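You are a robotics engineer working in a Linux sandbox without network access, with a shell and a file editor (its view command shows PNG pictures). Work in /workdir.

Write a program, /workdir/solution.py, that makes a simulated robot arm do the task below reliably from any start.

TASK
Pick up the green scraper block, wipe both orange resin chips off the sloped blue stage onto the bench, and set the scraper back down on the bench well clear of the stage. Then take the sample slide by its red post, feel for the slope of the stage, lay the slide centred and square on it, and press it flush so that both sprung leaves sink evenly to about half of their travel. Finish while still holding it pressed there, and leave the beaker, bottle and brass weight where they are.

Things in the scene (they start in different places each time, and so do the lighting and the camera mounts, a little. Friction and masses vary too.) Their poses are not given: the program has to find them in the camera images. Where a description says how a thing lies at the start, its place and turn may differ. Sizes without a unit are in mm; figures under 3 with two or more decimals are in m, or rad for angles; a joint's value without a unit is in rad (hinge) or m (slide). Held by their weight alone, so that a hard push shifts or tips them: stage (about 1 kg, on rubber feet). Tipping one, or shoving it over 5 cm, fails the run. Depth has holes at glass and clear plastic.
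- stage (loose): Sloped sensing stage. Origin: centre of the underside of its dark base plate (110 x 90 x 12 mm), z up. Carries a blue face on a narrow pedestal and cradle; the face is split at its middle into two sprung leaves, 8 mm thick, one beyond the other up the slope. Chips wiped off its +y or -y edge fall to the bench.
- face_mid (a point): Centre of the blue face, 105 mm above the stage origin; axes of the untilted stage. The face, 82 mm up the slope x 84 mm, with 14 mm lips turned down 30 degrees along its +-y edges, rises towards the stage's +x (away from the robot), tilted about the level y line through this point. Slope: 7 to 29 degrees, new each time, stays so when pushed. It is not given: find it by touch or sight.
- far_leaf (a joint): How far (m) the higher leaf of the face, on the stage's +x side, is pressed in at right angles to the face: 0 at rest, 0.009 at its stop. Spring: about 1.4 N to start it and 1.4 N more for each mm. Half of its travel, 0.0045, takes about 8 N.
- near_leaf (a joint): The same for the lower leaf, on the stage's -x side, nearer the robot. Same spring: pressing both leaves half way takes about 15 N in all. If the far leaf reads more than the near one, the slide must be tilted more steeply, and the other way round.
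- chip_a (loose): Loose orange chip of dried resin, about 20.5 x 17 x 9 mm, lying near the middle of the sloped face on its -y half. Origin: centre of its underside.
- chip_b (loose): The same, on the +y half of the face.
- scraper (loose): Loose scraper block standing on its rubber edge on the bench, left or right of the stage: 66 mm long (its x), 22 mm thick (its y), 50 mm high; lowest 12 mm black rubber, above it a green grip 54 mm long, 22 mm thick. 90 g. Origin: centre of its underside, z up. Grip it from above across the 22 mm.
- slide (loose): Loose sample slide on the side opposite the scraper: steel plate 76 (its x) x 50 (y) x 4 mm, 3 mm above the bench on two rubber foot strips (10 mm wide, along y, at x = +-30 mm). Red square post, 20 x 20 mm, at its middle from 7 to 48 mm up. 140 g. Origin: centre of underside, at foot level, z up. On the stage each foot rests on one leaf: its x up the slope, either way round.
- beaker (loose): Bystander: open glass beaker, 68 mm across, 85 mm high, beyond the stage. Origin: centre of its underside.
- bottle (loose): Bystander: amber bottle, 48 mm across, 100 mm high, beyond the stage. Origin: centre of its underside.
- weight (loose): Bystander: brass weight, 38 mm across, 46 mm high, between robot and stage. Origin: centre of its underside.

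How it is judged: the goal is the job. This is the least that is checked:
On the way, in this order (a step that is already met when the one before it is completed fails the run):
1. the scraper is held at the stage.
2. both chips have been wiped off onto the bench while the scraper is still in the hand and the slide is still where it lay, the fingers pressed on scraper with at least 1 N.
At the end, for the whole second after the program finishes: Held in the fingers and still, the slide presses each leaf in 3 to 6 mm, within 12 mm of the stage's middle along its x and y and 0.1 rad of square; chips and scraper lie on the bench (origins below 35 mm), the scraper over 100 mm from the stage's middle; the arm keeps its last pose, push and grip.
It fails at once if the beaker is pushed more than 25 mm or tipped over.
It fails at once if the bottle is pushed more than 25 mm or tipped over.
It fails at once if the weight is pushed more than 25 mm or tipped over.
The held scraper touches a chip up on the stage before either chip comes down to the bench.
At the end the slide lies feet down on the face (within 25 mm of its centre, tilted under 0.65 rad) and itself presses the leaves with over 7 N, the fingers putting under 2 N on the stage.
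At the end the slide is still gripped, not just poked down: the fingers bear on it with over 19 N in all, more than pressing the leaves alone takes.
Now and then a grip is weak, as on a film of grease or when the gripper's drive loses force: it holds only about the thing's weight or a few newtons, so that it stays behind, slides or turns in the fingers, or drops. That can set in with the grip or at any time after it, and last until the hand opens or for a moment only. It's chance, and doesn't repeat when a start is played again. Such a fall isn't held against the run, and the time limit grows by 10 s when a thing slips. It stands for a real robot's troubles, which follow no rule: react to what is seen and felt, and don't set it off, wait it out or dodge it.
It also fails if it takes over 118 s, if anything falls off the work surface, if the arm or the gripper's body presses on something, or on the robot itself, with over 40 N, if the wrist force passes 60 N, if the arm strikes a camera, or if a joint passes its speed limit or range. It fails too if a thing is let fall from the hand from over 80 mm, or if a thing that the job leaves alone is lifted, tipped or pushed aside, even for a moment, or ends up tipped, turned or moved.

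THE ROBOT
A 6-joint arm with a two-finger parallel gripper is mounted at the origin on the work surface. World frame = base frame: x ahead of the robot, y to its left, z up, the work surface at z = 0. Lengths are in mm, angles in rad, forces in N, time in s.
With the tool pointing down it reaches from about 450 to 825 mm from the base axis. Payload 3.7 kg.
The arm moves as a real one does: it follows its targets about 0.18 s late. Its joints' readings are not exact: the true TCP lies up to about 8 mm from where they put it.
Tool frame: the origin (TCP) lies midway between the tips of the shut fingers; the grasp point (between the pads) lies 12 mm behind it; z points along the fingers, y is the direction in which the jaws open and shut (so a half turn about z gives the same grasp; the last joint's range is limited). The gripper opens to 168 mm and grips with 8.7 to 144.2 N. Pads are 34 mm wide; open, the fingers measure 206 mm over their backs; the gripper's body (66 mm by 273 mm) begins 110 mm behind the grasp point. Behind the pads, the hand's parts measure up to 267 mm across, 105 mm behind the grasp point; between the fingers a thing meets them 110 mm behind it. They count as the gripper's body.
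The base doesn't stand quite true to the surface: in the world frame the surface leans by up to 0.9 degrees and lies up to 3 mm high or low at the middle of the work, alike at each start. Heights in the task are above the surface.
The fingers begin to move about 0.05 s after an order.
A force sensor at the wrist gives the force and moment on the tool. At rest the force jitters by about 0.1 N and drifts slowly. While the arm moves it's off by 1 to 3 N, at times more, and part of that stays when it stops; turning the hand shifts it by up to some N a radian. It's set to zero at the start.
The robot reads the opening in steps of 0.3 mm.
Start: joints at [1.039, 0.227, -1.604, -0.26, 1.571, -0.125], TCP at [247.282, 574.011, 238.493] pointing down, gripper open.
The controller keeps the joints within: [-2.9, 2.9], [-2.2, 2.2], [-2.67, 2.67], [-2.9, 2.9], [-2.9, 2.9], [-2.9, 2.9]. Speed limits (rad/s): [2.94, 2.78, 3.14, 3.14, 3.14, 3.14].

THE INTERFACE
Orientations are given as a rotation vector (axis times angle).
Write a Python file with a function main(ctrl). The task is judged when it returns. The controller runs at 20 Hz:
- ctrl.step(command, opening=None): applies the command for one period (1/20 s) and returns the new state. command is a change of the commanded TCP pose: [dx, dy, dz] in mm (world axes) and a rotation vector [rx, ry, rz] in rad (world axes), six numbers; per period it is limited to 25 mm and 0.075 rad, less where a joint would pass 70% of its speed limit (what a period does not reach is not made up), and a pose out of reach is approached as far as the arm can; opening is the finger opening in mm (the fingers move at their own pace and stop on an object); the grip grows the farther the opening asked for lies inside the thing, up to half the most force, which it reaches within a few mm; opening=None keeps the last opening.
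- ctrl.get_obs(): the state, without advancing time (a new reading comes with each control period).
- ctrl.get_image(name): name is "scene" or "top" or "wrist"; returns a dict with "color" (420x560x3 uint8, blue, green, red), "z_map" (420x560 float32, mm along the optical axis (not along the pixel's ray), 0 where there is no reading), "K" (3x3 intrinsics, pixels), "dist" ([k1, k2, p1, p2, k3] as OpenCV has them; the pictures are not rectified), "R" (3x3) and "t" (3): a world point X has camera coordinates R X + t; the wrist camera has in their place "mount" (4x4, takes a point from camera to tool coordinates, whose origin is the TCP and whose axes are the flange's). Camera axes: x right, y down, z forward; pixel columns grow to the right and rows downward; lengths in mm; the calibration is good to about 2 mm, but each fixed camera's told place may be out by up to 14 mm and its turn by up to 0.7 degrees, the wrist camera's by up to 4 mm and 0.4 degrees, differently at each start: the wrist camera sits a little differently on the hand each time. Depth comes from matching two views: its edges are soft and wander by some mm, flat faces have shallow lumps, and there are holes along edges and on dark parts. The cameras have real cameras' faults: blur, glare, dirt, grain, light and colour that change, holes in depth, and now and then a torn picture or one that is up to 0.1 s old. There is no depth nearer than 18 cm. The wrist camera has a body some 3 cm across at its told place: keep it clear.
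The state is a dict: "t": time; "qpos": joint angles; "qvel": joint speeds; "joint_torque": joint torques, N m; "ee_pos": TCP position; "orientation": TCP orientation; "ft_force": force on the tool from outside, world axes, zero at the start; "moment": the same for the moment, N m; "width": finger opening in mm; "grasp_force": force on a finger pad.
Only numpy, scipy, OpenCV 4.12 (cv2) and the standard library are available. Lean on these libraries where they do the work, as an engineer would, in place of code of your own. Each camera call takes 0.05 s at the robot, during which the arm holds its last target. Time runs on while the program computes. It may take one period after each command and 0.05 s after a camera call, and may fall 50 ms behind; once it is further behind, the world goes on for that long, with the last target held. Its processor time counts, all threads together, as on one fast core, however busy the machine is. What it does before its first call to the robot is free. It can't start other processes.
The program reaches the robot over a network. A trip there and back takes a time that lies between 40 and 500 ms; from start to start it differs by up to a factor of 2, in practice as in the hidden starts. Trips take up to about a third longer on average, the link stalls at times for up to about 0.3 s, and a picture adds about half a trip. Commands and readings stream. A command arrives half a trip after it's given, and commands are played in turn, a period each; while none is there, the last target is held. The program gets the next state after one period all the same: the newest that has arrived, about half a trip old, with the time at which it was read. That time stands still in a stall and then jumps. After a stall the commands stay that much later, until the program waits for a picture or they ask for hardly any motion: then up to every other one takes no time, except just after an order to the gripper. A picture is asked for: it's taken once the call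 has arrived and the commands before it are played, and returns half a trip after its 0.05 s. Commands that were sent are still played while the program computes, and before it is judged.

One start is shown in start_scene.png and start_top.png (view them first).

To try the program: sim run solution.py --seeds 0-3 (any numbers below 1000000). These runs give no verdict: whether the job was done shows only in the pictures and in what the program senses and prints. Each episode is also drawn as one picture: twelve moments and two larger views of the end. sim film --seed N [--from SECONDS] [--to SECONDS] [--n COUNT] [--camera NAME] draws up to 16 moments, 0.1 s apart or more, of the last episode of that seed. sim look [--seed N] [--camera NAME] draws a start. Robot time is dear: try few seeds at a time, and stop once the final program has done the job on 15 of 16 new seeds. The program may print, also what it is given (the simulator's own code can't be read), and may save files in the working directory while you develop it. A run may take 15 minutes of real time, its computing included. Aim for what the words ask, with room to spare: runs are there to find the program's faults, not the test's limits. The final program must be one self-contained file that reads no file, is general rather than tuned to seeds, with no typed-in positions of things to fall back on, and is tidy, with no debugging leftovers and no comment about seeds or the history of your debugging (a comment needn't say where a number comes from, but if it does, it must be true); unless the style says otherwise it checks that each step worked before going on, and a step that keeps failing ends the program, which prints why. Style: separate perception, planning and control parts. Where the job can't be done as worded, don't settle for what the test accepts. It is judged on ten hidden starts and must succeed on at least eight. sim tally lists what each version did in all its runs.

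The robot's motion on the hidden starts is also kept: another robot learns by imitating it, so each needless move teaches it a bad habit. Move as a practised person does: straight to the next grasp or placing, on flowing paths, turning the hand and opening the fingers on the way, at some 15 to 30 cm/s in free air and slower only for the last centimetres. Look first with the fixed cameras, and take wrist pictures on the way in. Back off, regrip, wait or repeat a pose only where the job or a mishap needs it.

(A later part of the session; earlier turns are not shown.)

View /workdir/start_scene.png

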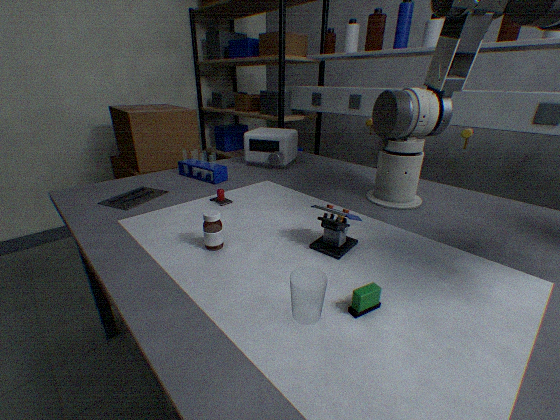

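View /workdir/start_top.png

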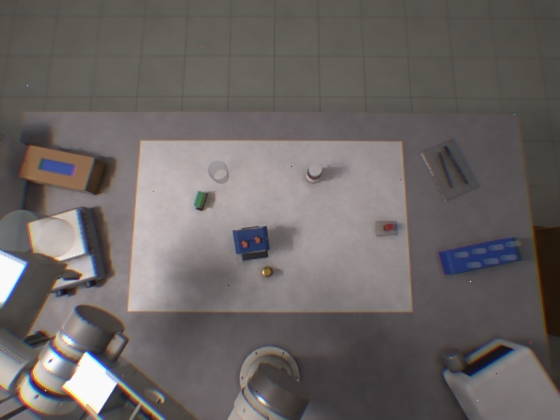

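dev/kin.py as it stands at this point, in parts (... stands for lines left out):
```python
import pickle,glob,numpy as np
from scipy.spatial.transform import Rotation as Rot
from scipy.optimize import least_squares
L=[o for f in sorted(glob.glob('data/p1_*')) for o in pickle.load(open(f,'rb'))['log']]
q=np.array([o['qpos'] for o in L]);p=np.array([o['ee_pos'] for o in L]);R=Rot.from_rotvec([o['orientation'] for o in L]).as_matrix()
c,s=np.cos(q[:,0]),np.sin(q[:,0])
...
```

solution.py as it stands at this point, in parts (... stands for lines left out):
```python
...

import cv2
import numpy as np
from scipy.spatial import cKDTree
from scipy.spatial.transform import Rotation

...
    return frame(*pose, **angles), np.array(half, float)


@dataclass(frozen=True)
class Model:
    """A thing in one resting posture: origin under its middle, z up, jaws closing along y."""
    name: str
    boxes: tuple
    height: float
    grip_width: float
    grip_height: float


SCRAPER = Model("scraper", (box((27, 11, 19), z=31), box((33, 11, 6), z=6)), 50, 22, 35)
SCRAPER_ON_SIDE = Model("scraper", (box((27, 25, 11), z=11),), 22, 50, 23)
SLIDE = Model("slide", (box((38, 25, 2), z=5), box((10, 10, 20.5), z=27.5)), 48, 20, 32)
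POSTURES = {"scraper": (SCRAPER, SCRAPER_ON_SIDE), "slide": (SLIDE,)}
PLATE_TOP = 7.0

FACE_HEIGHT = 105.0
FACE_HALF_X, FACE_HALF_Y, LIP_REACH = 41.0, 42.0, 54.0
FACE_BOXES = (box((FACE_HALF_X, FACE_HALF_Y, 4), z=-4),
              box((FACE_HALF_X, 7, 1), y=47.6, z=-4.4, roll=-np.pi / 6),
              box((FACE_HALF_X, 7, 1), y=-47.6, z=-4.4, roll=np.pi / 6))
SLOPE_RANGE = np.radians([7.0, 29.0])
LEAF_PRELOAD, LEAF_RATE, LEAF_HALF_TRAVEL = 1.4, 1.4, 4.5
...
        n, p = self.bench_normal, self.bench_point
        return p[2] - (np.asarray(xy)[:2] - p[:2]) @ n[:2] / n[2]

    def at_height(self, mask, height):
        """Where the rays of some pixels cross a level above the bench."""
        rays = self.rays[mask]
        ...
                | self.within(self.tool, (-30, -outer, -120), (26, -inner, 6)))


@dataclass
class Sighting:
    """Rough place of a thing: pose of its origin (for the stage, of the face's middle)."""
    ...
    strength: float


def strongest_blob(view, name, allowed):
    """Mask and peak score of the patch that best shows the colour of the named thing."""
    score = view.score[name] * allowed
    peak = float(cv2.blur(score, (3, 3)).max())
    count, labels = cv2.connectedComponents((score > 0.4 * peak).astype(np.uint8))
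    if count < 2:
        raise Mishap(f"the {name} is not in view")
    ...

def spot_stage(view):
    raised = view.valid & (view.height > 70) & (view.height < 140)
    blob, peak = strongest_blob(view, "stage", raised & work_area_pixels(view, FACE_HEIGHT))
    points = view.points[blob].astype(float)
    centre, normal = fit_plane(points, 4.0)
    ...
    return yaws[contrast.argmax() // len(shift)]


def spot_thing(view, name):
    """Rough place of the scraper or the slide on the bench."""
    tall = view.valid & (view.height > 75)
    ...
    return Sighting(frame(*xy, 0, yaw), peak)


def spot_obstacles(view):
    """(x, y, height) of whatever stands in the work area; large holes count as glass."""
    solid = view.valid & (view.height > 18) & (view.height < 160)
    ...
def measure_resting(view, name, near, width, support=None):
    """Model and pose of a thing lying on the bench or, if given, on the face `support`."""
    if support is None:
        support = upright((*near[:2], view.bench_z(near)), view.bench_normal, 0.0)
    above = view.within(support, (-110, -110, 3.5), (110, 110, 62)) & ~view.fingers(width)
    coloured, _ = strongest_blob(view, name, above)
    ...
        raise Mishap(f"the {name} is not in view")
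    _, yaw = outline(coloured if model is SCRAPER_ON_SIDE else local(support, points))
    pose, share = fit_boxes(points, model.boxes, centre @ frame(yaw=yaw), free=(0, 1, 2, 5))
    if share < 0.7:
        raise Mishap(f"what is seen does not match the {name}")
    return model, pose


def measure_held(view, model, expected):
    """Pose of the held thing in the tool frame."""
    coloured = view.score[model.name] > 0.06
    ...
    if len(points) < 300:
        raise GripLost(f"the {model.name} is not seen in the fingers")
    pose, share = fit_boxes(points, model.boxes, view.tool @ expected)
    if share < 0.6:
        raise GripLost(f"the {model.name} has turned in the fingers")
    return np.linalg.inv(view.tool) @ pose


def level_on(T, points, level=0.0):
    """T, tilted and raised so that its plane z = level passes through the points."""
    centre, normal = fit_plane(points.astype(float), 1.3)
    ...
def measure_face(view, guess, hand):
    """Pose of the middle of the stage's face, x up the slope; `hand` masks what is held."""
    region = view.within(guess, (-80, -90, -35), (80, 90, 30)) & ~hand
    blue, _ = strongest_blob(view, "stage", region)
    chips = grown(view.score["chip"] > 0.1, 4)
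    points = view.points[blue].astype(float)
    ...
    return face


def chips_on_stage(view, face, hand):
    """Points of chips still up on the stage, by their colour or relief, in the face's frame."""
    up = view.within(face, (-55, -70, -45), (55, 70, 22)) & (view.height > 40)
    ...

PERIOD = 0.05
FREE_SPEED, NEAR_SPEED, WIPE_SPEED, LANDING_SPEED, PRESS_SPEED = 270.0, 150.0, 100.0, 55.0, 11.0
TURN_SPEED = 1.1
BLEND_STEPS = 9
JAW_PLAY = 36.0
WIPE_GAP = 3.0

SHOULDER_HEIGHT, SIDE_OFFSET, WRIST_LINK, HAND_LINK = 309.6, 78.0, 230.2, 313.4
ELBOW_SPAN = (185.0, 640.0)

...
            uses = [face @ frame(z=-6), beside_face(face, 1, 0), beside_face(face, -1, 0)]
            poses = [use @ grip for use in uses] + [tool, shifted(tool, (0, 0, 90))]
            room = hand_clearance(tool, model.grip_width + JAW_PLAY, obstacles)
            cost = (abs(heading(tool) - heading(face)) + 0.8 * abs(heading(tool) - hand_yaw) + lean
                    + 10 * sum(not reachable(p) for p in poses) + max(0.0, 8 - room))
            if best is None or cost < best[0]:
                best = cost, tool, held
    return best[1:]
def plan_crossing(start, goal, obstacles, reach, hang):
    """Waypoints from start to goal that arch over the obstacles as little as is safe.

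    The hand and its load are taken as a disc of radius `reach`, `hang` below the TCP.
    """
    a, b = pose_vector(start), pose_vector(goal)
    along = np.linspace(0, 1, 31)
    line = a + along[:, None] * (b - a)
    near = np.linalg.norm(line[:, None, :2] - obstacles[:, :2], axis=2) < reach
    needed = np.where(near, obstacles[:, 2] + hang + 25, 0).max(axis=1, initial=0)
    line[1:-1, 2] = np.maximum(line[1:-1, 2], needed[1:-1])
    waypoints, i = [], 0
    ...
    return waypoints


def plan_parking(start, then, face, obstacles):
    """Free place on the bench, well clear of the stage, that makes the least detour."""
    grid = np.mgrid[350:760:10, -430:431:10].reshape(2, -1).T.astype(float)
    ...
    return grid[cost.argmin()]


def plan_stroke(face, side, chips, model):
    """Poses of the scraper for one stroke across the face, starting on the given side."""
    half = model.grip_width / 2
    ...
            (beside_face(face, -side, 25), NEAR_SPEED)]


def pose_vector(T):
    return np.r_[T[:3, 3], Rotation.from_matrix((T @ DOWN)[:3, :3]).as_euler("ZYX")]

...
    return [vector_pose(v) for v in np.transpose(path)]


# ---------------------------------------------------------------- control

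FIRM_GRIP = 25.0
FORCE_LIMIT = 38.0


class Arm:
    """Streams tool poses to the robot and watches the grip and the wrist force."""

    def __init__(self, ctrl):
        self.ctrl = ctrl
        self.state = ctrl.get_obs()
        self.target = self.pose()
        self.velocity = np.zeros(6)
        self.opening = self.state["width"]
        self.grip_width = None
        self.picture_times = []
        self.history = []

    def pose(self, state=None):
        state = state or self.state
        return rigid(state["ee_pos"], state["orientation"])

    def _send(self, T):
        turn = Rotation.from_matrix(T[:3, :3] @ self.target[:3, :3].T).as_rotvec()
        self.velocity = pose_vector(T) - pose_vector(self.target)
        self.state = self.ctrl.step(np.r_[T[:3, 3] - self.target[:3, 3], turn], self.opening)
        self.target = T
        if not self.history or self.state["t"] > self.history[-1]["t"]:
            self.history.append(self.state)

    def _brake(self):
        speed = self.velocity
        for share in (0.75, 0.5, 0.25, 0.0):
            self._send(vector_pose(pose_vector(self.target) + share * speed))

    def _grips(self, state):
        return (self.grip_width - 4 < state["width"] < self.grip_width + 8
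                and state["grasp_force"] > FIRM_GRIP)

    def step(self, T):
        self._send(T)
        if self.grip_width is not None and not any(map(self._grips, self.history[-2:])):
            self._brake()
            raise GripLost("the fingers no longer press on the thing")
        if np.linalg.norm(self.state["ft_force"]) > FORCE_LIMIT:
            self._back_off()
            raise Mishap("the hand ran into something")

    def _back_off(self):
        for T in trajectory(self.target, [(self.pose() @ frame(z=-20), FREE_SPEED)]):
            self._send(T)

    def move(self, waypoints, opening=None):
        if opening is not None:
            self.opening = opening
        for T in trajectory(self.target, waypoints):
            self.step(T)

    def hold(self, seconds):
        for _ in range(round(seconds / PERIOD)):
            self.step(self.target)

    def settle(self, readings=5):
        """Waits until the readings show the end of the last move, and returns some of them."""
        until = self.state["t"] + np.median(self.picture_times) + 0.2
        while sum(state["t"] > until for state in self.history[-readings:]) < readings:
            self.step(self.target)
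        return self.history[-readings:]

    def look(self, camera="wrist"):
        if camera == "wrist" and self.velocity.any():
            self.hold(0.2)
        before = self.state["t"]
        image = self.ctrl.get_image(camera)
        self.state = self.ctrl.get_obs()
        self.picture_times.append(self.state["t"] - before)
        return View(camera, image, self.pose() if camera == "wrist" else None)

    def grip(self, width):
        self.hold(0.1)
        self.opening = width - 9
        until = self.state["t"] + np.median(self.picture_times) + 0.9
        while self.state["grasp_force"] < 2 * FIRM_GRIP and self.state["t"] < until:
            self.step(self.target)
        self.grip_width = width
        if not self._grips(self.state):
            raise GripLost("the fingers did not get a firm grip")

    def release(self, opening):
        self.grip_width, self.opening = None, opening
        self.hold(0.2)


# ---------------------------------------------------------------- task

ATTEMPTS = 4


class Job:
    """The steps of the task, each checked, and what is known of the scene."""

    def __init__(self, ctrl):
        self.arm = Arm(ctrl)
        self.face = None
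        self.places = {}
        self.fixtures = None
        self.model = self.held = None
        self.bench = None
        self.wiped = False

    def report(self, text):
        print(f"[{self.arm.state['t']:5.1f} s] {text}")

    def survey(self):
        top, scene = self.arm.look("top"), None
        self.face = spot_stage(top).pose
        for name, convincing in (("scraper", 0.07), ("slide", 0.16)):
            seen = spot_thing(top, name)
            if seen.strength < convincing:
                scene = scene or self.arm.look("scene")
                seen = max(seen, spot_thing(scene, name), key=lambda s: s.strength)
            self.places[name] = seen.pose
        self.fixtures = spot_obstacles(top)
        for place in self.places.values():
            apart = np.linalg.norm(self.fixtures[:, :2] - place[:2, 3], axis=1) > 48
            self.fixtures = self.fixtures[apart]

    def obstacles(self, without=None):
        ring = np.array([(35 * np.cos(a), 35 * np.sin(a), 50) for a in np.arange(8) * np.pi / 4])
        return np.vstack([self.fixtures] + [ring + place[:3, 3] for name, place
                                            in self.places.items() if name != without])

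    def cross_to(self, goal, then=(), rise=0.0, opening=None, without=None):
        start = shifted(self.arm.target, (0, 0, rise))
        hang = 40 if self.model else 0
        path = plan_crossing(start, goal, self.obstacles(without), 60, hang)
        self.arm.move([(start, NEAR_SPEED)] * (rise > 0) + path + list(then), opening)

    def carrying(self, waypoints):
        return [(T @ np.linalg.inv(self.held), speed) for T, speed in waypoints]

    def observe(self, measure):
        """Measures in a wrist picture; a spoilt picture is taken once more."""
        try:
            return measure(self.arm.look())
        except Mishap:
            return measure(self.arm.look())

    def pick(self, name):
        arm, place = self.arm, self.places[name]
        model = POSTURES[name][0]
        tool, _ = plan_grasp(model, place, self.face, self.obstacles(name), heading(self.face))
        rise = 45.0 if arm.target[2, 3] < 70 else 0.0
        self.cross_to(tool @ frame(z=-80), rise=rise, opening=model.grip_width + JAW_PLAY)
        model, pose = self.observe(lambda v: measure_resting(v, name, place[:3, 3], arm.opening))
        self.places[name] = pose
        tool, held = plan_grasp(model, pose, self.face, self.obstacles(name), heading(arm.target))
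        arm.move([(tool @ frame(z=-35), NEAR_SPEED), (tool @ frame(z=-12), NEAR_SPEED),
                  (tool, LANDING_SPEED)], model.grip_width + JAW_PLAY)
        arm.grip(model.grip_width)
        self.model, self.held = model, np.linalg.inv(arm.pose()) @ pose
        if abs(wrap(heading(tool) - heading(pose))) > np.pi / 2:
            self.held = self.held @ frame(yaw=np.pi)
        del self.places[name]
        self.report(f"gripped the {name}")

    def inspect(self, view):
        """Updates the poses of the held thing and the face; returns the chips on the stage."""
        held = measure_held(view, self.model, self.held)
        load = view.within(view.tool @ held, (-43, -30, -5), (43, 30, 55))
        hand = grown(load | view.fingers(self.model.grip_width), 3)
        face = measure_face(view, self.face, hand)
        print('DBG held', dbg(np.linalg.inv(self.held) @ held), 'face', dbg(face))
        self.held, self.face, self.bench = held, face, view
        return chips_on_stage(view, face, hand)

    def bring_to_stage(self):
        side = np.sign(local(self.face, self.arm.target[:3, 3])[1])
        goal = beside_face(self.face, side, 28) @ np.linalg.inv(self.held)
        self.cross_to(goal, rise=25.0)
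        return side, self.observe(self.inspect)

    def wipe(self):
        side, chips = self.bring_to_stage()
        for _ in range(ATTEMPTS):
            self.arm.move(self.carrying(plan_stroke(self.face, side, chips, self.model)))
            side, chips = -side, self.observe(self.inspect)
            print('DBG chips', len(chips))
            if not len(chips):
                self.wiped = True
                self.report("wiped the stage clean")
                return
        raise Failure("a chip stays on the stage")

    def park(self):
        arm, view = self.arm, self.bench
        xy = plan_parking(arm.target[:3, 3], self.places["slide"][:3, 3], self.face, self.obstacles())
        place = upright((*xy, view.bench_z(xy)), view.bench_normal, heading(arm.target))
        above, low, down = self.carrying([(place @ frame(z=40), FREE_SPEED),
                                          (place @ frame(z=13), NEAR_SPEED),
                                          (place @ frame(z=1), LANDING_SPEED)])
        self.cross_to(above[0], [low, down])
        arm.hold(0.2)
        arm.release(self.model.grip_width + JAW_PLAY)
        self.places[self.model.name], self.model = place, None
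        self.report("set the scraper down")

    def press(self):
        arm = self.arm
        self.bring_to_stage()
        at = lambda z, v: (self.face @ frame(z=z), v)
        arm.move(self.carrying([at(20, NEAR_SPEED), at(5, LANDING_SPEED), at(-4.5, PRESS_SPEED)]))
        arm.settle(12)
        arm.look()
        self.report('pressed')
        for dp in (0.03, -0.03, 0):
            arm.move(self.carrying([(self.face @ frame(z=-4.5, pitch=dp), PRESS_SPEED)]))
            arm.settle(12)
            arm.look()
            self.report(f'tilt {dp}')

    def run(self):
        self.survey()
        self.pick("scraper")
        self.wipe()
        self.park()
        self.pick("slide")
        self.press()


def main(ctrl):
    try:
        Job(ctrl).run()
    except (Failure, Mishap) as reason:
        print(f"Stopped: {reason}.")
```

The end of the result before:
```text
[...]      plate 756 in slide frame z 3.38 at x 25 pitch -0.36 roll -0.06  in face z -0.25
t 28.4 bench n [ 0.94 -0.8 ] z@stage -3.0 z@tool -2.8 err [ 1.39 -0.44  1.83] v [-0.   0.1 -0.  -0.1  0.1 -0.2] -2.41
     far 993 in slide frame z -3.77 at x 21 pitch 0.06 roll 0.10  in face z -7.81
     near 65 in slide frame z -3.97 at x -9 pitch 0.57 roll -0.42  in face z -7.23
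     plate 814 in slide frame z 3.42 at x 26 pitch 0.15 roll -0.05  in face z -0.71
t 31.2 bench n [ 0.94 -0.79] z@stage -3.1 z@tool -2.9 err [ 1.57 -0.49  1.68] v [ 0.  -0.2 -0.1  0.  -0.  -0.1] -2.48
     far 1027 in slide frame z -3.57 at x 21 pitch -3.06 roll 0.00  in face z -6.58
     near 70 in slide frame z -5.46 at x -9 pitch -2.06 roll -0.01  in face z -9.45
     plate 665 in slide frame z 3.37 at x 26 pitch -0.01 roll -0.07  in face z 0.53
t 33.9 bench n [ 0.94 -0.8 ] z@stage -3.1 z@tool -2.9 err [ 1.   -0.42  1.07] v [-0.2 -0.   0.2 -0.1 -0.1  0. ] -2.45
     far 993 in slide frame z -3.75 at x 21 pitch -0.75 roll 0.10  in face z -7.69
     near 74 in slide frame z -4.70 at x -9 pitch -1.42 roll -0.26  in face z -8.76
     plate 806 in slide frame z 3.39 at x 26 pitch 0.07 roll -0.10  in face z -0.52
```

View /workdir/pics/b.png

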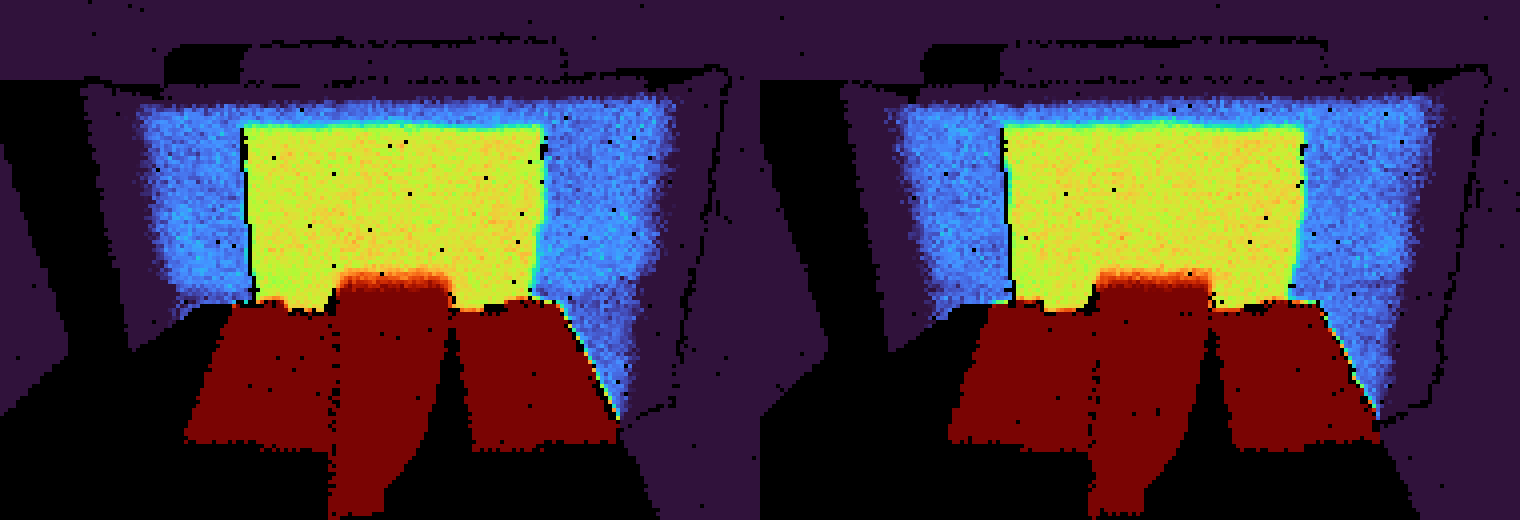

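```bash
cd /workdir; python3 - <<'E'
s=open('dev/s1_perception.py').read()
def rep(a,b):
    global s
    assert a in s,a
    s=s.replace(a,b)
rep('''    grip_height: float

''','''    grip_height: float
    lean: float = 0.0

''')
rep('''SCRAPER = Model(''','''# Thin plates are modelled thick, downwards, so that a fit cannot settle on their undersides.
SCRAPER = Model(''')
rep('''(box((38, 25, 2), z=5), box((10, 10, 20.5), z=27.5)), 48, 20, 32)''','''(box((38, 25, 12), z=-5), box((10, 10, 20.5), z=27.5)), 48, 20, 32, 0.2)''')
rep("PLATE_TOP = 7.0\n","")
rep('''FACE_HALF_Y, 4), z=-4),
              box((FACE_HALF_X, 7, 1), y=47.6, z=-4.4, roll=-np.pi / 6),
              box((FACE_HALF_X, 7, 1), y=-47.6, z=-4.4, roll=np.pi / 6))''','''FACE_HALF_Y, 8), z=-8),
              box((FACE_HALF_X, 7, 6), y=45.06, z=-8.7, roll=-LIP_ANGLE),
              box((FACE_HALF_X, 7, 6), y=-45.06, z=-8.7, roll=LIP_ANGLE))''')
rep("LIP_REACH = 41.0, 42.0, 54.0","LIP_REACH, LIP_ANGLE = 41.0, 42.0, 54.0, np.pi / 6")
rep("from scipy.spatial import cKDTree","from scipy.optimize import least_squares\nfrom scipy.spatial import cKDTree")
rep('''    def at_height(self''','''    def bench_at(self, xy, yaw=0.0):
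        return upright((*xy[:2], self.bench_z(xy)), self.bench_normal, yaw)

    def at_height(self''')
rep('''support = upright((*near[:2], view.bench_z(near)), view.bench_normal, 0.0)''','support = view.bench_at(near)')
rep('''def strongest_blob(view, name, allowed):''','''def strongest_blob(view, name, allowed, cut=0.4):''')
rep("score > 0.4 * peak","score > cut * peak")
rep("raised & work_area_pixels(view, FACE_HEIGHT))","raised & work_area_pixels(view, FACE_HEIGHT), 0.25)")
rep('''strongest_blob(view, "stage", region)''','''strongest_blob(view, "stage", region, 0.25)''')
i=s.index('def spot_thing');j=s.index('def spot_obstacles')
s=s[:i]+'''def spot_thing(view, name, obstacles):
    """Rough place of the scraper or the slide on the bench, away from the tall obstacles."""
    low = ~view.valid | ((view.height > 8) & (view.height < 65))
    allowed = low & work_area_pixels(view, 35) & (view.score[name] > 0.01)
    if view.tool is not None:
        allowed &= view.valid
    tall = cKDTree(obstacles[obstacles[:, 2] > 90, :2])
    places = np.where(view.valid[allowed, None], view.points[allowed], view.at_height(allowed, 35))
    allowed[allowed] = np.isinf(tall.query(places[:, :2], distance_upper_bound=20)[0])
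    blob, peak = strongest_blob(view, name, allowed)
    points = view.at_height(blob, 38) if view.tool is None else view.points[blob]
    xy, yaw = outline(points)
    if name == "slide":
        yaw = plate_heading(view, xy)
    return Sighting(frame(*xy, 0, yaw), peak)


def spot_on_face(view, name, face):
    """Rough place of a thing that was left on the stage's face, or None."""
    mask = view.within(face, (-60, -65, 8), (60, 65, 55)) & (view.score[name] > CLEAR_COLOUR[name])
    mask &= view.score["chip"] < view.score[name] + 0.15
    if mask.sum() < 150:
        return None
    xy, yaw = outline(local(face, view.points[mask]))
    return face @ frame(*xy, 0, yaw if name == "scraper" else 0.0)


'''+s[j:]
rep('''@dataclass
class Sighting''','''CLEAR_COLOUR = {"scraper": 0.07, "slide": 0.16}


@dataclass
class Sighting''')
rep("if share < 0.7:\n        raise Mishap(f\"what is seen does not match the {name}","if share < 0.6:\n        raise Mishap(f\"what is seen does not match the {name}")
i=s.index('def measure_held');j=s.index('def level_on')
s=s[:i]+'''def measure_held(view, model, expected, width):
    """Pose, in the tool frame, of the thing between fingers that stand `width` apart."""
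    coloured = view.score[model.name] > 0.06
    region = view.within(view.tool @ expected, (-52, -34, -16), (52, 34, model.height + 14))
    region &= ~grown(view.score["stage"] > 0.12, 2)
    points = view.points[region & (coloured | ~view.fingers(width))]
    if len(points) < 300:
        raise Mishap(f"the {model.name} is not seen in the fingers")
    pose, share = fit_boxes(points, model.boxes, view.tool @ expected)
    if share < 0.6:
        raise Mishap(f"the {model.name} has turned in the fingers")
    return np.linalg.inv(view.tool) @ pose


def hand_mask(view, model, held):
    """Mask of the pixels that show the fingers or the thing they hold."""
    mask = view.fingers(model.grip_width)
    for T, half in model.boxes:
        mask |= view.within(view.tool @ held @ T, -half - 3, half + 3)
    return grown(mask, 2)


'''+s[j:]
rep('''def chips_on_stage''','''def measure_leaves(view, face, hand):
    """How far the (far, near) leaf lies below the face's plane; near is None if it is hidden."""
    p = local(face, view.points[view.within(face, (-36, -51, -17), (36, 51, 3)) & ~hand])
    p = p[(np.abs(p[:, 0]) > 4) & (np.abs(p[:, 1]) > 28)]
    near = p[:, 0] < 0
    if np.sum(~near) < 100:
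        raise Mishap("the leaves are not in view")

    def misfit(x):
        lip = np.maximum(0, np.abs(p[:, 1] - x[2]) - FACE_HALF_Y) * np.tan(LIP_ANGLE)
        return p[:, 2] + lip + np.where(near, x[1], x[0])

    sink = least_squares(misfit, [LEAF_HALF_TRAVEL, LEAF_HALF_TRAVEL, 0.0], loss="soft_l1").x
    print('DBG near px', near.sum(), 'y0', sink[2])
    return sink[0], sink[1] if near.sum() > 30 else None


def chips_on_bench(view):
    """(x, y, height) of the chips that lie on the bench."""
    low = view.valid & (view.height > 4) & (view.height < 25) & (view.score["chip"] > 0.15)
    low = cv2.morphologyEx(low.astype(np.uint8), cv2.MORPH_OPEN, np.ones((3, 3))) > 0
    return np.column_stack([view.points[low][:, :2], view.height[low]])[::5]


def chips_on_stage''')
open('dev/s1_perception.py','w').write(s)

s=open('dev/s2_rest.py').read()
rep("TURN_SPEED = 1.1","TURN_SPEED = 1.25")
rep('''abs(heading(tool) - hand_yaw) + lean
                    + 10''','''abs(heading(tool) - hand_yaw)
                    + abs(lean - model.lean)
                    + 10''')
rep('''    near = np.linalg.norm(line[:, None, :2] - obstacles[:, :2], axis=2) < reach
''','''    distance = np.linalg.norm(line[:, None, :2] - obstacles[:, :2], axis=2)
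    near = distance < np.clip(np.minimum(distance[0], distance[-1]) - 8, 32, reach)
''')
rep('''    The hand and its load are taken as a disc of radius `reach`, `hang` below the TCP.
''','''    The hand and its load are taken as a disc of radius `reach`, `hang` below the TCP.
    An obstacle beside an end of the path counts only where the path comes nearer still.
''')
i=s.index('def plan_parking');j=s.index('def plan_stroke')
s=s[:i]+'''def plan_parking(view, model, held, then, face, obstacles):
    """Free place on the bench, well clear of the stage, with the least detour on to `then`."""
    grid = np.mgrid[350:760:10, -430:431:10].reshape(2, -1).T.astype(float)
    room = cKDTree(obstacles[:, :2]).query(grid)[0]
    radius = np.linalg.norm(grid, axis=1)
    grid = grid[(room > 75) & (radius > 460) & (radius < 760)
                & (np.linalg.norm(grid - face[:2, 3], axis=1) > WELL_CLEAR + 35)]
    detour = (np.linalg.norm(grid - view.tool[:2, 3], axis=1)
              + 0.6 * np.linalg.norm(grid - then[:2], axis=1))
    for xy in grid[np.argsort(detour)[:400:2]]:
        place = view.bench_at(xy, heading(view.tool @ held))
        tool = place @ np.linalg.inv(held)
        if reachable(tool) and hand_clearance(tool, model.grip_width + JAW_PLAY, obstacles) > 18:
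            return place
    raise Failure(f"there is no free place for the {model.name}")


'''+s[j:]
rep("WIPE_GAP = 3.0\n","WIPE_GAP = 3.0\nWELL_CLEAR = 135.0\n")
i=s.index('def pose_vector')
s=s[:i]+'''def plan_press_correction(face, force, tilt):
    """Change of the slide's pose that evens the leaves and brings the force to its aim.

    `force` is what the face puts on the slide, in the face's axes. Drag along the face is
    eased too, as it would help to tip the stage.
    """
    drag = np.clip(force[:2] / 5.0, -1.0, 1.0)
    deeper = np.clip((PRESS_FORCE - force[2]) / (1.75 * LEAF_RATE), -3.0, 3.0)
    return face @ frame(*drag, -deeper, pitch=np.clip(tilt, -0.06, 0.06)) @ np.linalg.inv(face)


'''+s[i:]
rep("WELL_CLEAR = 135.0\n","WELL_CLEAR = 135.0\nPRESS_FORCE = 2 * (LEAF_PRELOAD + LEAF_RATE * LEAF_HALF_TRAVEL)\n")
i=s.index('# ---------------------------------------------------------------- control')
s=s[:i]+'''# ---------------------------------------------------------------- control

FIRM_GRIP = 25.0
FORCE_LIMIT = 32.0


class Arm:
    """Streams tool poses to the robot and watches the grip and the wrist force."""

    def __init__(self, ctrl):
        self.ctrl = ctrl
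        self.state = ctrl.get_obs()
        self.history = [self.state]
        self.target = self.pose()
        self.velocity = np.zeros(6)
        self.opening = self.state["width"]
        self.watched_width = None

    def pose(self, state=None):
        state = state or self.state
        return rigid(state["ee_pos"], state["orientation"])

    def _note(self, state):
        self.state = state
        if state["t"] > self.history[-1]["t"]:
            self.history.append(state)

    def _send(self, T):
        turn = Rotation.from_matrix(T[:3, :3] @ self.target[:3, :3].T).as_rotvec()
        self._note(self.ctrl.step(np.r_[T[:3, 3] - self.target[:3, 3], turn], self.opening))
        self.velocity, self.target = pose_vector(T) - pose_vector(self.target), T

    def _brake(self):
        velocity = self.velocity
        for share in (0.8, 0.6, 0.4, 0.2):
            self._send(vector_pose(pose_vector(self.target) + share * velocity))

    def _back_off(self):
        for T in trajectory(self.target, [(shifted(self.pose(), (0, 0, 20)), FREE_SPEED)]):
            self._send(T)

    def encloses(self, width, state=None):
        return width - 4 < (state or self.state)["width"] < width + 8

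    def grips(self, width, state=None):
        return self.encloses(width, state) and (state or self.state)["grasp_force"] > FIRM_GRIP

    def step(self, T):
        self._send(T)
        if np.linalg.norm(self.state["ft_force"]) > FORCE_LIMIT:
            self._back_off()
            raise Mishap("the hand ran into something")
        width = self.watched_width
        if width is not None and not any(self.grips(width, s) for s in self.history[-2:]):
            self.watched_width = None
            self._brake()
            raise Mishap("the fingers no longer press on the thing")

    def move(self, waypoints, opening=None):
        if opening is not None:
            self.opening = opening
        for T in trajectory(self.target, waypoints):
            self.step(T)

    def hold(self, seconds):
        for _ in range(round(seconds / PERIOD)):
            self.step(self.target)

    def look(self, camera="wrist", settle=0.35):
        """Takes a picture; for one from the wrist, the lagging arm is first let come to rest."""
        if camera == "wrist" and np.abs(self.velocity).max() > 1e-9:
            self.hold(settle)
        image = self.ctrl.get_image(camera)
        self._note(self.ctrl.get_obs())
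        if camera != "wrist":
            return View(camera, image)
        if np.linalg.norm(self.state["ee_pos"] - self.target[:3, 3]) > 12:
            self.target = self.pose()
        return View(camera, image, self.pose())

    def force_since(self, time):
        return np.median([s["ft_force"] for s in self.history if s["t"] >= time], axis=0)

    def grip(self, width):
        """Shuts the fingers on a thing of the given width; tells whether the grip is firm."""
        self.hold(0.1)
        self.opening = width - 9
        deadline = self.state["t"] + 1.8
        while self.state["grasp_force"] < 2 * FIRM_GRIP and self.state["t"] < deadline:
            self.step(self.target)
        self.watched_width = width if self.grips(width) else None
        return self.grips(width)

    def release(self, opening, seconds=0.2):
        self.watched_width, self.opening = None, opening
        self.hold(seconds)


# ---------------------------------------------------------------- task

MAX_MISHAPS, MAX_STROKES, MAX_CORRECTIONS = 7, 4, 6
LAST_START = 108.0


class Job:
    """The steps of the task, each checked, and what is known of the scene."""

    def __init__(self, ctrl):
        self.arm = Arm(ctrl)
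        self.face = None          # middle of the stage's face
        self.face_on_bench = None  # the same, seen from the bench beneath it
        self.fixtures = None      # (x, y, height) points of the things that stay put
        self.places = {}          # poses of the scraper and the slide while they lie somewhere
        self.model = None         # the thing in the hand...
        self.held = None          # ...and its pose in the tool frame
        self.view = None          # latest wrist picture
        self.wiped = False

    def report(self, text):
        print(f"[{self.arm.state['t']:5.1f} s] {text}")

    # -- knowing the scene

    def survey(self):
        top = self.arm.look("top")
        self.face = spot_stage(top).pose
        self.fixtures = spot_obstacles(top)
        for name in POSTURES:
            self.places[name] = self.find(name, top, ("scene",))
        for place in self.places.values():
            apart = np.linalg.norm(self.fixtures[:, :2] - place[:2, 3], axis=1) > 48
            self.fixtures = self.fixtures[apart]

    def find(self, name, view, other_cameras):
        """Rough pose of a thing on the bench; other cameras are asked while it is unclear."""
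        sightings = []
        for camera in (None, *other_cameras):
            try:
                sightings.append(spot_thing(self.arm.look(camera) if camera else view,
                                            name, self.fixtures))
            except Mishap:
                continue
            if sightings[-1].strength > CLEAR_COLOUR[name]:
                break
        if not sightings:
            raise Mishap(f"no camera shows the {name}")
        return max(sightings, key=lambda s: s.strength).pose

    def obstacles(self, without=None):
        ring = np.array([(35 * np.cos(a), 35 * np.sin(a), 50) for a in np.arange(8) * np.pi / 4])
        return np.vstack([self.fixtures] + [ring + place[:3, 3] for name, place
                                            in self.places.items() if name != without])

    def observe(self, measure, settle=0.35):
        """Measures in a wrist picture; a spoilt picture is taken once more."""
        for last_try in (False, True):
            try:
                self.view = self.arm.look(settle=settle)
                return measure(self.view)
            except Mishap:
                if last_try or (self.model and self.arm.watched_width is None):
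                    raise

    def see_held(self, view):
        """Updates the pose of the held thing; returns how far (mm, rad) it was off."""
        held = measure_held(view, self.model, self.held, self.arm.state["width"])
        change, self.held = np.linalg.inv(self.held) @ held, held
        print('DBG held', dbg(change))
        return np.hypot(change[0, 3], change[2, 3]), angle_between(change, np.eye(4))

    def see_stage(self, view):
        """Updates the held thing and the face; returns the chips on it and whether it slipped."""
        shift, turn = self.see_held(view)
        hand = hand_mask(view, self.model, self.held)
        face = measure_face(view, self.face, hand)
        print('DBG face', dbg(face))
        self.fixtures[:, :2] += face[:2, 3] - self.face[:2, 3]
        self.face, self.face_on_bench = face, np.linalg.inv(view.bench_at(face[:3, 3])) @ face
        return chips_on_stage(view, face, hand), shift > 8 or turn > 0.12

    def on_face(self, pose):
        x, y, z = np.abs(local(self.face, pose[:3, 3]))
        return x < 45 and y < 45 and z < 15

    def clear_of_stage(self, name):
        return (name in self.places
                and np.linalg.norm(self.places[name][:2, 3] - self.face[:2, 3]) > WELL_CLEAR)

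    # -- moving

    def cross_to(self, goal, then=(), opening=None):
        """Flows to `goal` and on through `then`, first lifting clear if the hand is low."""
        arm = self.arm
        over_stage = np.abs(local(self.face, arm.target[:3, 3])).max() < 65
        rise = 40.0 if arm.target[2, 3] < 60 or over_stage else 0.0
        start = shifted(arm.target, (0, 0, rise))
        path = plan_crossing(start, goal, self.obstacles(), 60, 40 if self.model else 0)
        arm.move([(start, NEAR_SPEED)] * (rise > 0) + path + list(then), opening)

    def carrying(self, waypoints):
        """Turns waypoints of the held thing into waypoints of the tool."""
        return [(T @ np.linalg.inv(self.held), speed) for T, speed in waypoints]

    # -- the steps

    def pick(self, name):
        arm, place = self.arm, self.places[name]
        model = POSTURES[name][0]
        tool, _ = plan_grasp(model, place, self.face, self.obstacles(name), heading(self.face))
        self.cross_to(tool @ frame(z=-80), opening=model.grip_width + JAW_PLAY)
        support = place if self.on_face(place) else None
        model, pose = self.observe(
            lambda view: measure_resting(view, name, place[:3, 3], arm.opening, support), 0.25)
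        self.places[name] = pose
        tool, held = plan_grasp(model, pose, self.face, self.obstacles(name), heading(arm.target))
        arm.move([(tool @ frame(z=-40), NEAR_SPEED), (tool @ frame(z=-12), NEAR_SPEED),
                  (tool, LANDING_SPEED)], model.grip_width + JAW_PLAY)
        self.take(model, tool @ held)

    def take(self, model, pose):
        """Shuts the fingers on a thing between them, anew if the grip is weak."""
        arm = self.arm
        if not arm.grip(model.grip_width):
            self.report("the grip is weak: gripping again")
            arm.release(model.grip_width + JAW_PLAY, 0.5)
            if not arm.grip(model.grip_width):
                raise Mishap(f"no firm grip on the {model.name}")
        self.model, self.held = model, np.linalg.inv(arm.pose()) @ pose
        self.places.pop(model.name, None)
        self.report(f"gripped the {model.name}")

    def bring_to_stage(self):
        """Carries the held thing to the near side of the face; returns that side and the chips."""
        side = np.copysign(1.0, local(self.face, self.arm.target[:3, 3])[1])
        self.cross_to(beside_face(self.face, side, 28) @ np.linalg.inv(self.held))
        chips, slipped = self.observe(self.see_stage)
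        if slipped:
            raise GripLost(f"the {self.model.name} has slipped in the fingers")
        return side, chips

    def wipe(self):
        side, chips = self.bring_to_stage()
        for _ in range(MAX_STROKES):
            if not len(chips):
                break
            self.arm.move(self.carrying(plan_stroke(self.face, side, chips, self.model)))
            side, (chips, slipped) = -side, self.observe(self.see_stage, 0.25)
            if slipped and len(chips):
                raise GripLost("the scraper has slipped in the fingers")
        if len(chips):
            raise Failure(f"a chip is still on the stage after {MAX_STROKES} strokes")
        self.fixtures = np.vstack([self.fixtures, chips_on_bench(self.view)])
        self.wiped = True
        self.report("wiped the chips off the stage")

    def set_down(self, then, doubtful=False):
        """Stands the held thing on the bench; a doubtful grip is looked at again on the way."""
        arm, model = self.arm, self.model
        place = plan_parking(self.view, model, self.held, then, self.face, self.obstacles())
        above = place @ frame(z=40) @ np.linalg.inv(self.held)
        landing = [(place @ frame(z=12), NEAR_SPEED), (place @ frame(z=0.5), LANDING_SPEED)]
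        if doubtful:
            self.cross_to(above)
            self.view = arm.look()
            self.see_held(self.view)
            place = self.view.bench_at(place[:3, 3], heading(place))
            arm.move(self.carrying([(place @ frame(z=10), NEAR_SPEED),
                                    (place @ frame(z=1), LANDING_SPEED)]))
        else:
            self.cross_to(above, self.carrying(landing))
        arm.hold(0.3)
        arm.release(model.grip_width + JAW_PLAY)
        self.places[model.name], self.model = place, None
        self.report(f"set the {model.name} down")

    def lay_slide(self):
        """Lays the slide on the face and presses; returns the force read just before it touched."""
        arm = self.arm
        if self.on_face(arm.target @ self.held):
            arm.move([(shifted(arm.target, 12 * self.face[:3, 2]), LANDING_SPEED)])
            self.observe(self.see_held)
            above = 10
        else:
            self.bring_to_stage()
            above = 18
        since = arm.state["t"]
        arm.move(self.carrying([(self.face @ frame(z=above), NEAR_SPEED),
                                (self.face @ frame(z=3), LANDING_SPEED),
                                (self.face @ frame(x=-0.7, z=-LEAF_HALF_TRAVEL - 0.6), PRESS_SPEED)]))
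        free = [s["ft_force"] for s in arm.history if s["t"] >= since
                and local(self.face, (arm.pose(s) @ self.held)[:3, 3])[2] > 2.5]
        return np.median(free, axis=0)

    def see_press(self, view):
        """(whether the slide moved in the fingers, its pose on the face, tilt that evens the leaves)."""
        shift, turn = self.see_held(view)
        face = view.bench_at(self.face[:3, 3]) @ self.face_on_bench
        slide = np.linalg.inv(face) @ view.tool @ self.held
        far, near = measure_leaves(view, face, hand_mask(view, SLIDE, self.held))
        tilt = np.arcsin(slide[2, 0]) if near is None else (near - far) / FOOT_SPAN
        print('DBG slide', dbg(slide), 'leaves', far, near)
        return shift > 1.5 or turn > 0.05, slide, tilt

    def press(self):
        arm = self.arm
        tare = self.lay_slide()
        for _ in range(MAX_CORRECTIONS):
            moved, slide, tilt = self.observe(self.see_press)
            since = arm.state["t"]
            arm.hold(0.2)
            force = (arm.force_since(since) - tare) @ self.face[:3, :3]
            print('DBG force', force.round(2))
            if moved and (force[2] < 0.7 * PRESS_FORCE or self.held[2, 3] < 13):
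                raise GripLost("the slide gives way in the fingers")
            if np.abs(slide[:2, 3]).max() > 6 or abs(heading(slide)) > 0.06:
                raise Mishap("the slide is not centred and square")
            if abs(force[2] - PRESS_FORCE) < 1.3 and abs(tilt) * FOOT_SPAN < 0.9:
                self.report(f"slide pressed with {force[2]:.1f} N, "
                            f"leaves even to {abs(tilt) * FOOT_SPAN:.1f} mm")
                return
            change = plan_press_correction(self.face, force, tilt)
            arm.move([(change @ arm.target, PRESS_SPEED)])
        raise GripLost("the leaves do not settle at half of their travel")

    # -- mishaps

    def recover(self, mishap):
        """Gets back to a firm grip, or to an open hand and a known place for the thing."""
        arm = self.arm
        if self.model is None:
            name = "slide" if self.wiped and self.clear_of_stage("scraper") else "scraper"
            return self.search(name)
        model = self.model
        arm.watched_width = None
        self.view = arm.look()
        if arm.state["width"] < model.grip_width - 4:
            return self.search(model.name)
        try:
            shift, turn = self.see_held(self.view)
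            sound = shift < 3 and turn < 0.06 and not isinstance(mishap, GripLost)
        except Mishap:
            sound = False
        if sound and arm.grips(model.grip_width):
            arm.watched_width = model.grip_width
        elif self.on_face(arm.target @ self.held) and model is SLIDE:
            self.regrip_on_face()
        else:
            self.set_down(self.face[:3, 3], doubtful=True)

    def regrip_on_face(self):
        arm = self.arm
        arm.release(SLIDE.grip_width + JAW_PLAY, 0.5)
        self.model = None
        view = arm.look()
        pose = view.tool @ measure_held(view, SLIDE, self.held, arm.state["width"])
        tool, held = plan_grasp(SLIDE, pose, self.face, np.empty((0, 3)), heading(arm.target))
        arm.move([(tool, LANDING_SPEED)])
        self.take(SLIDE, tool @ held)

    def search(self, name):
        """Opens the hand and finds a thing that is not where it was thought to be."""
        arm = self.arm
        self.model = None
        self.places.pop(name, None)
        arm.release(max(arm.opening, POSTURES[name][0].grip_width + JAW_PLAY), 0.3)
        view = arm.look()
        place = spot_on_face(view, name, self.face)
        self.places[name] = self.find(name, view, ("top", "scene")) if place is None else place

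    def work(self):
        if self.fixtures is None:
            self.survey()
        if not (self.wiped and self.clear_of_stage("scraper")):
            if self.model is None:
                self.pick("scraper")
            if not self.wiped:
                self.wipe()
            self.set_down(self.places["slide"][:3, 3])
        if self.model is None:
            self.pick("slide")
        self.press()

    def run(self):
        mishap = None
        for _ in range(MAX_MISHAPS + 1):
            try:
                if mishap and self.fixtures is not None:
                    self.recover(mishap)
                return self.work()
            except Mishap as error:
                mishap = error
                self.report(f"mishap: {error}")
            if self.arm.state["t"] > LAST_START:
                raise Failure(f"time ran out after a mishap ({mishap})")
        raise Failure(f"too many mishaps, the last being that {mishap}")


def main(ctrl):
    try:
        Job(ctrl).run()
    except Failure as reason:
        print(f"Stopped: {reason}.")
'''
open('dev/s2_rest.py','w').write(s)
E
cat dev/s1_perception.py dev/s2_rest.py > solution.py; cat solution.py dev/rec.py > dev/run.py; sim run dev/run.py --seeds 7-10
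```

```text
seed 7: ran (27.35 s, 0.42 s of it while the program computed)
  peaks (forces smoothed over 0.04 s; joint_speed as a share of its limit): {'wrist_N': 13.94, 'joint_speed': 0.33}
  printed:
    [  5.4 s] gripped the scraper
    DBG held [0.99, 1.63, 1.21, -0.5, 0.26, -0.48]
    DBG face [550.38, 122.21, 97.53, -10.9, -12.01, 0.06]
    DBG held [-0.13, -0.25, 0.05, 1.36, 0.06, 0.05]
    DBG face [548.41, 124.86, 97.82, -11.14, -12.04, 0.34]
    [ 10.9 s] wiped the chips off the stage
    [ 12.7 s] set the scraper down
    [ 17.5 s] gripped the slide
    DBG held [0.72, 1.25, 0.78, -0.55, 0.16, 0.2]
    DBG face [548.92, 125.39, 98.25, -11.31, -12.15, 0.51]
    DBG held [1.1, 0.46, -0.48, -0.63, -1.36, -0.05]
    DBG near px 428 y0 -1.9547249311217714
    DBG slide [1.62, 0.18, -4.8, -0.68, -1.55, 0.05] leaves 4.278277250342347 4.459310204871395
    DBG force [-2.98 -3.94 12.76]
    DBG held [0.26, -0.63, -0.05, 0.57, -0.26, 0.21]
    DBG near px 431 y0 -1.9028497939282867
    DBG slide [1.71, -0.56, -5.4, -0.08, -1.76, 0.25] leaves 4.7994616937141075 5.039788562657784
    DBG force [ 2.62 -1.53 14.71]
    [ 25.7 s] slide pressed with 14.7 N, leaves even to 0.2 mm
    REC r_214373759
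seed 8: ran (28.47 s, 0.25 s of it while the program computed)
  peaks (forces smoothed over 0.04 s; joint_speed as a share of its limit): {'wrist_N': 16.95, 'joint_speed': 0.51}
  printed:
    [  7.4 s] gripped the scraper
    DBG held [-1.91, 2.77, -2.13, 1.28, -0.1, 0.36]
    DBG face [510.73, -1.45, 98.76, 10.55, -25.11, 1.07]
    DBG held [0.05, 0.02, -0.07, -0.75, 0.04, -0.07]
    DBG face [508.57, -3.61, 96.19, 10.5, -24.61, 0.73]
    [ 13.2 s] wiped the chips off the stage
    [ 15.0 s] set the scraper down
    [ 19.4 s] gripped the slide
    DBG held [1.48, 2.29, 0.77, -0.83, 0.23, 0.44]
    DBG face [509.9, -2.97, 96.94, 11.2, -24.83, 0.72]
    DBG held [0.81, 0.45, -0.38, -0.57, -1.01, 0.15]
    DBG near px 597 y0 -0.6292660611946888
    DBG slide [0.87, 0.87, -6.14, -0.43, -1.06, 0.05] leaves 5.67050363711202 5.943890367508889
    DBG force [-3.46  3.07 17.1 ]
    DBG held [0.07, 0.2, 0.03, 0.14, 0.03, -0.12]
    DBG near px 593 y0 -0.22588052744528656
    DBG slide [0.71, 1.17, -5.57, -0.3, -0.82, -0.13] leaves 5.250183863090044 5.432144839458931
    DBG force [-1.89  0.35 15.74]
    [ 26.9 s] slide pressed with 15.7 N, leaves even to 0.2 mm
    REC r_214373761
seed 9: ran (28.76 s, 0.24 s of it while the program computed)
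  peaks (forces smoothed over 0.04 s; joint_speed as a share of its limit): {'wrist_N': 16.57, 'joint_speed': 0.45}
  printed:
    [  7.0 s] gripped the scraper
    DBG held [-0.92, -0.5, 0.6, 1.0, 0.26, 0.97]
    DBG face [597.91, 46.43, 97.97, 10.02, -21.97, 1.19]
    DBG held [0.11, -0.33, -0.01, -1.09, -0.07, -0.78]
    DBG face [597.01, 44.14, 96.08, 10.3, -21.73, 0.88]
    [ 13.4 s] wiped the chips off the stage
    [ 15.2 s] set the scraper down
    [ 19.7 s] gripped the slide
    DBG held [0.3, -0.63, 0.73, -0.28, 0.05, 0.06]
    DBG face [596.78, 44.21, 95.89, 10.8, -21.86, 0.73]
    DBG held [0.96, -0.77, -0.37, 0.48, -1.02, 0.17]
    DBG near px 482 y0 0.3356244821290359
    DBG slide [1.04, -0.51, -6.12, 0.58, -1.07, 0.08] leaves 5.543961406339936 5.662440932549282
    DBG force [-5.17  2.37 17.13]
    DBG held [-0.16, 0.28, 0.04, -0.47, 0.03, -0.13]
    DBG near px 483 y0 0.37608777000620297
    DBG slide [0.7, -0.15, -5.59, 0.13, -0.99, -0.08] leaves 5.129960371698358 5.120857085382075
    DBG force [-4.82  1.06 15.71]
    [ 27.2 s] slide pressed with 15.7 N, leaves even to 0.0 mm
    REC r_214373761
seed 10: ran (27.73 s, 0.42 s of it while the program computed)
  peaks (forces smoothed over 0.04 s; joint_speed as a share of its limit): {'wrist_N': 14.28, 'joint_speed': 0.36}
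  printed:
    [  5.8 s] gripped the scraper
    DBG held [0.25, 3.45, -0.29, 2.02, 0.11, -0.69]
    DBG face [558.45, -9.16, 93.04, -14.31, -16.81, 0.52]
    DBG held [0.14, 0.72, -0.02, -2.59, -0.03, 1.0]
    DBG face [558.77, -7.12, 96.31, -15.1, -17.11, 1.07]
    [ 11.9 s] wiped the chips off the stage
    [ 13.7 s] set the scraper down
    [ 18.0 s] gripped the slide
    DBG held [-0.39, 3.07, -0.46, -0.11, 0.22, 0.3]
    DBG face [558.28, -6.19, 96.54, -14.55, -17.03, 0.97]
    DBG held [0.27, 1.25, -0.16, -0.15, -0.5, -0.06]
    DBG near px 506 y0 -2.135267140484208
    DBG slide [1.21, 1.01, -3.23, -0.2, -0.81, 0.07] leaves 2.8177801624533045 3.4411732700060904
    DBG force [-0.02 -1.37 10.21]
    DBG held [0.13, 0.53, -0.04, 0.0, -0.03, 0.09]
    DBG near px 473 y0 -2.1238070663804365
    DBG slide [1.3, 1.55, -5.2, -0.19, -0.34, 0.1] leaves 4.966688110524962 5.022504658835512
    DBG force [ 0.5  -2.54 15.44]
    [ 26.0 s] slide pressed with 15.4 N, leaves even to 0.1 mm
    REC r_214373920
seed 7 drawn, picture: /workdir/pics/film_16_7.png
seed 8 drawn, picture: /workdir/pics/film_16_8.png
seed 9 drawn, picture: /workdir/pics/film_16_9.png
seed 10 drawn, picture: /workdir/pics/film_16_10.png
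4 run
```

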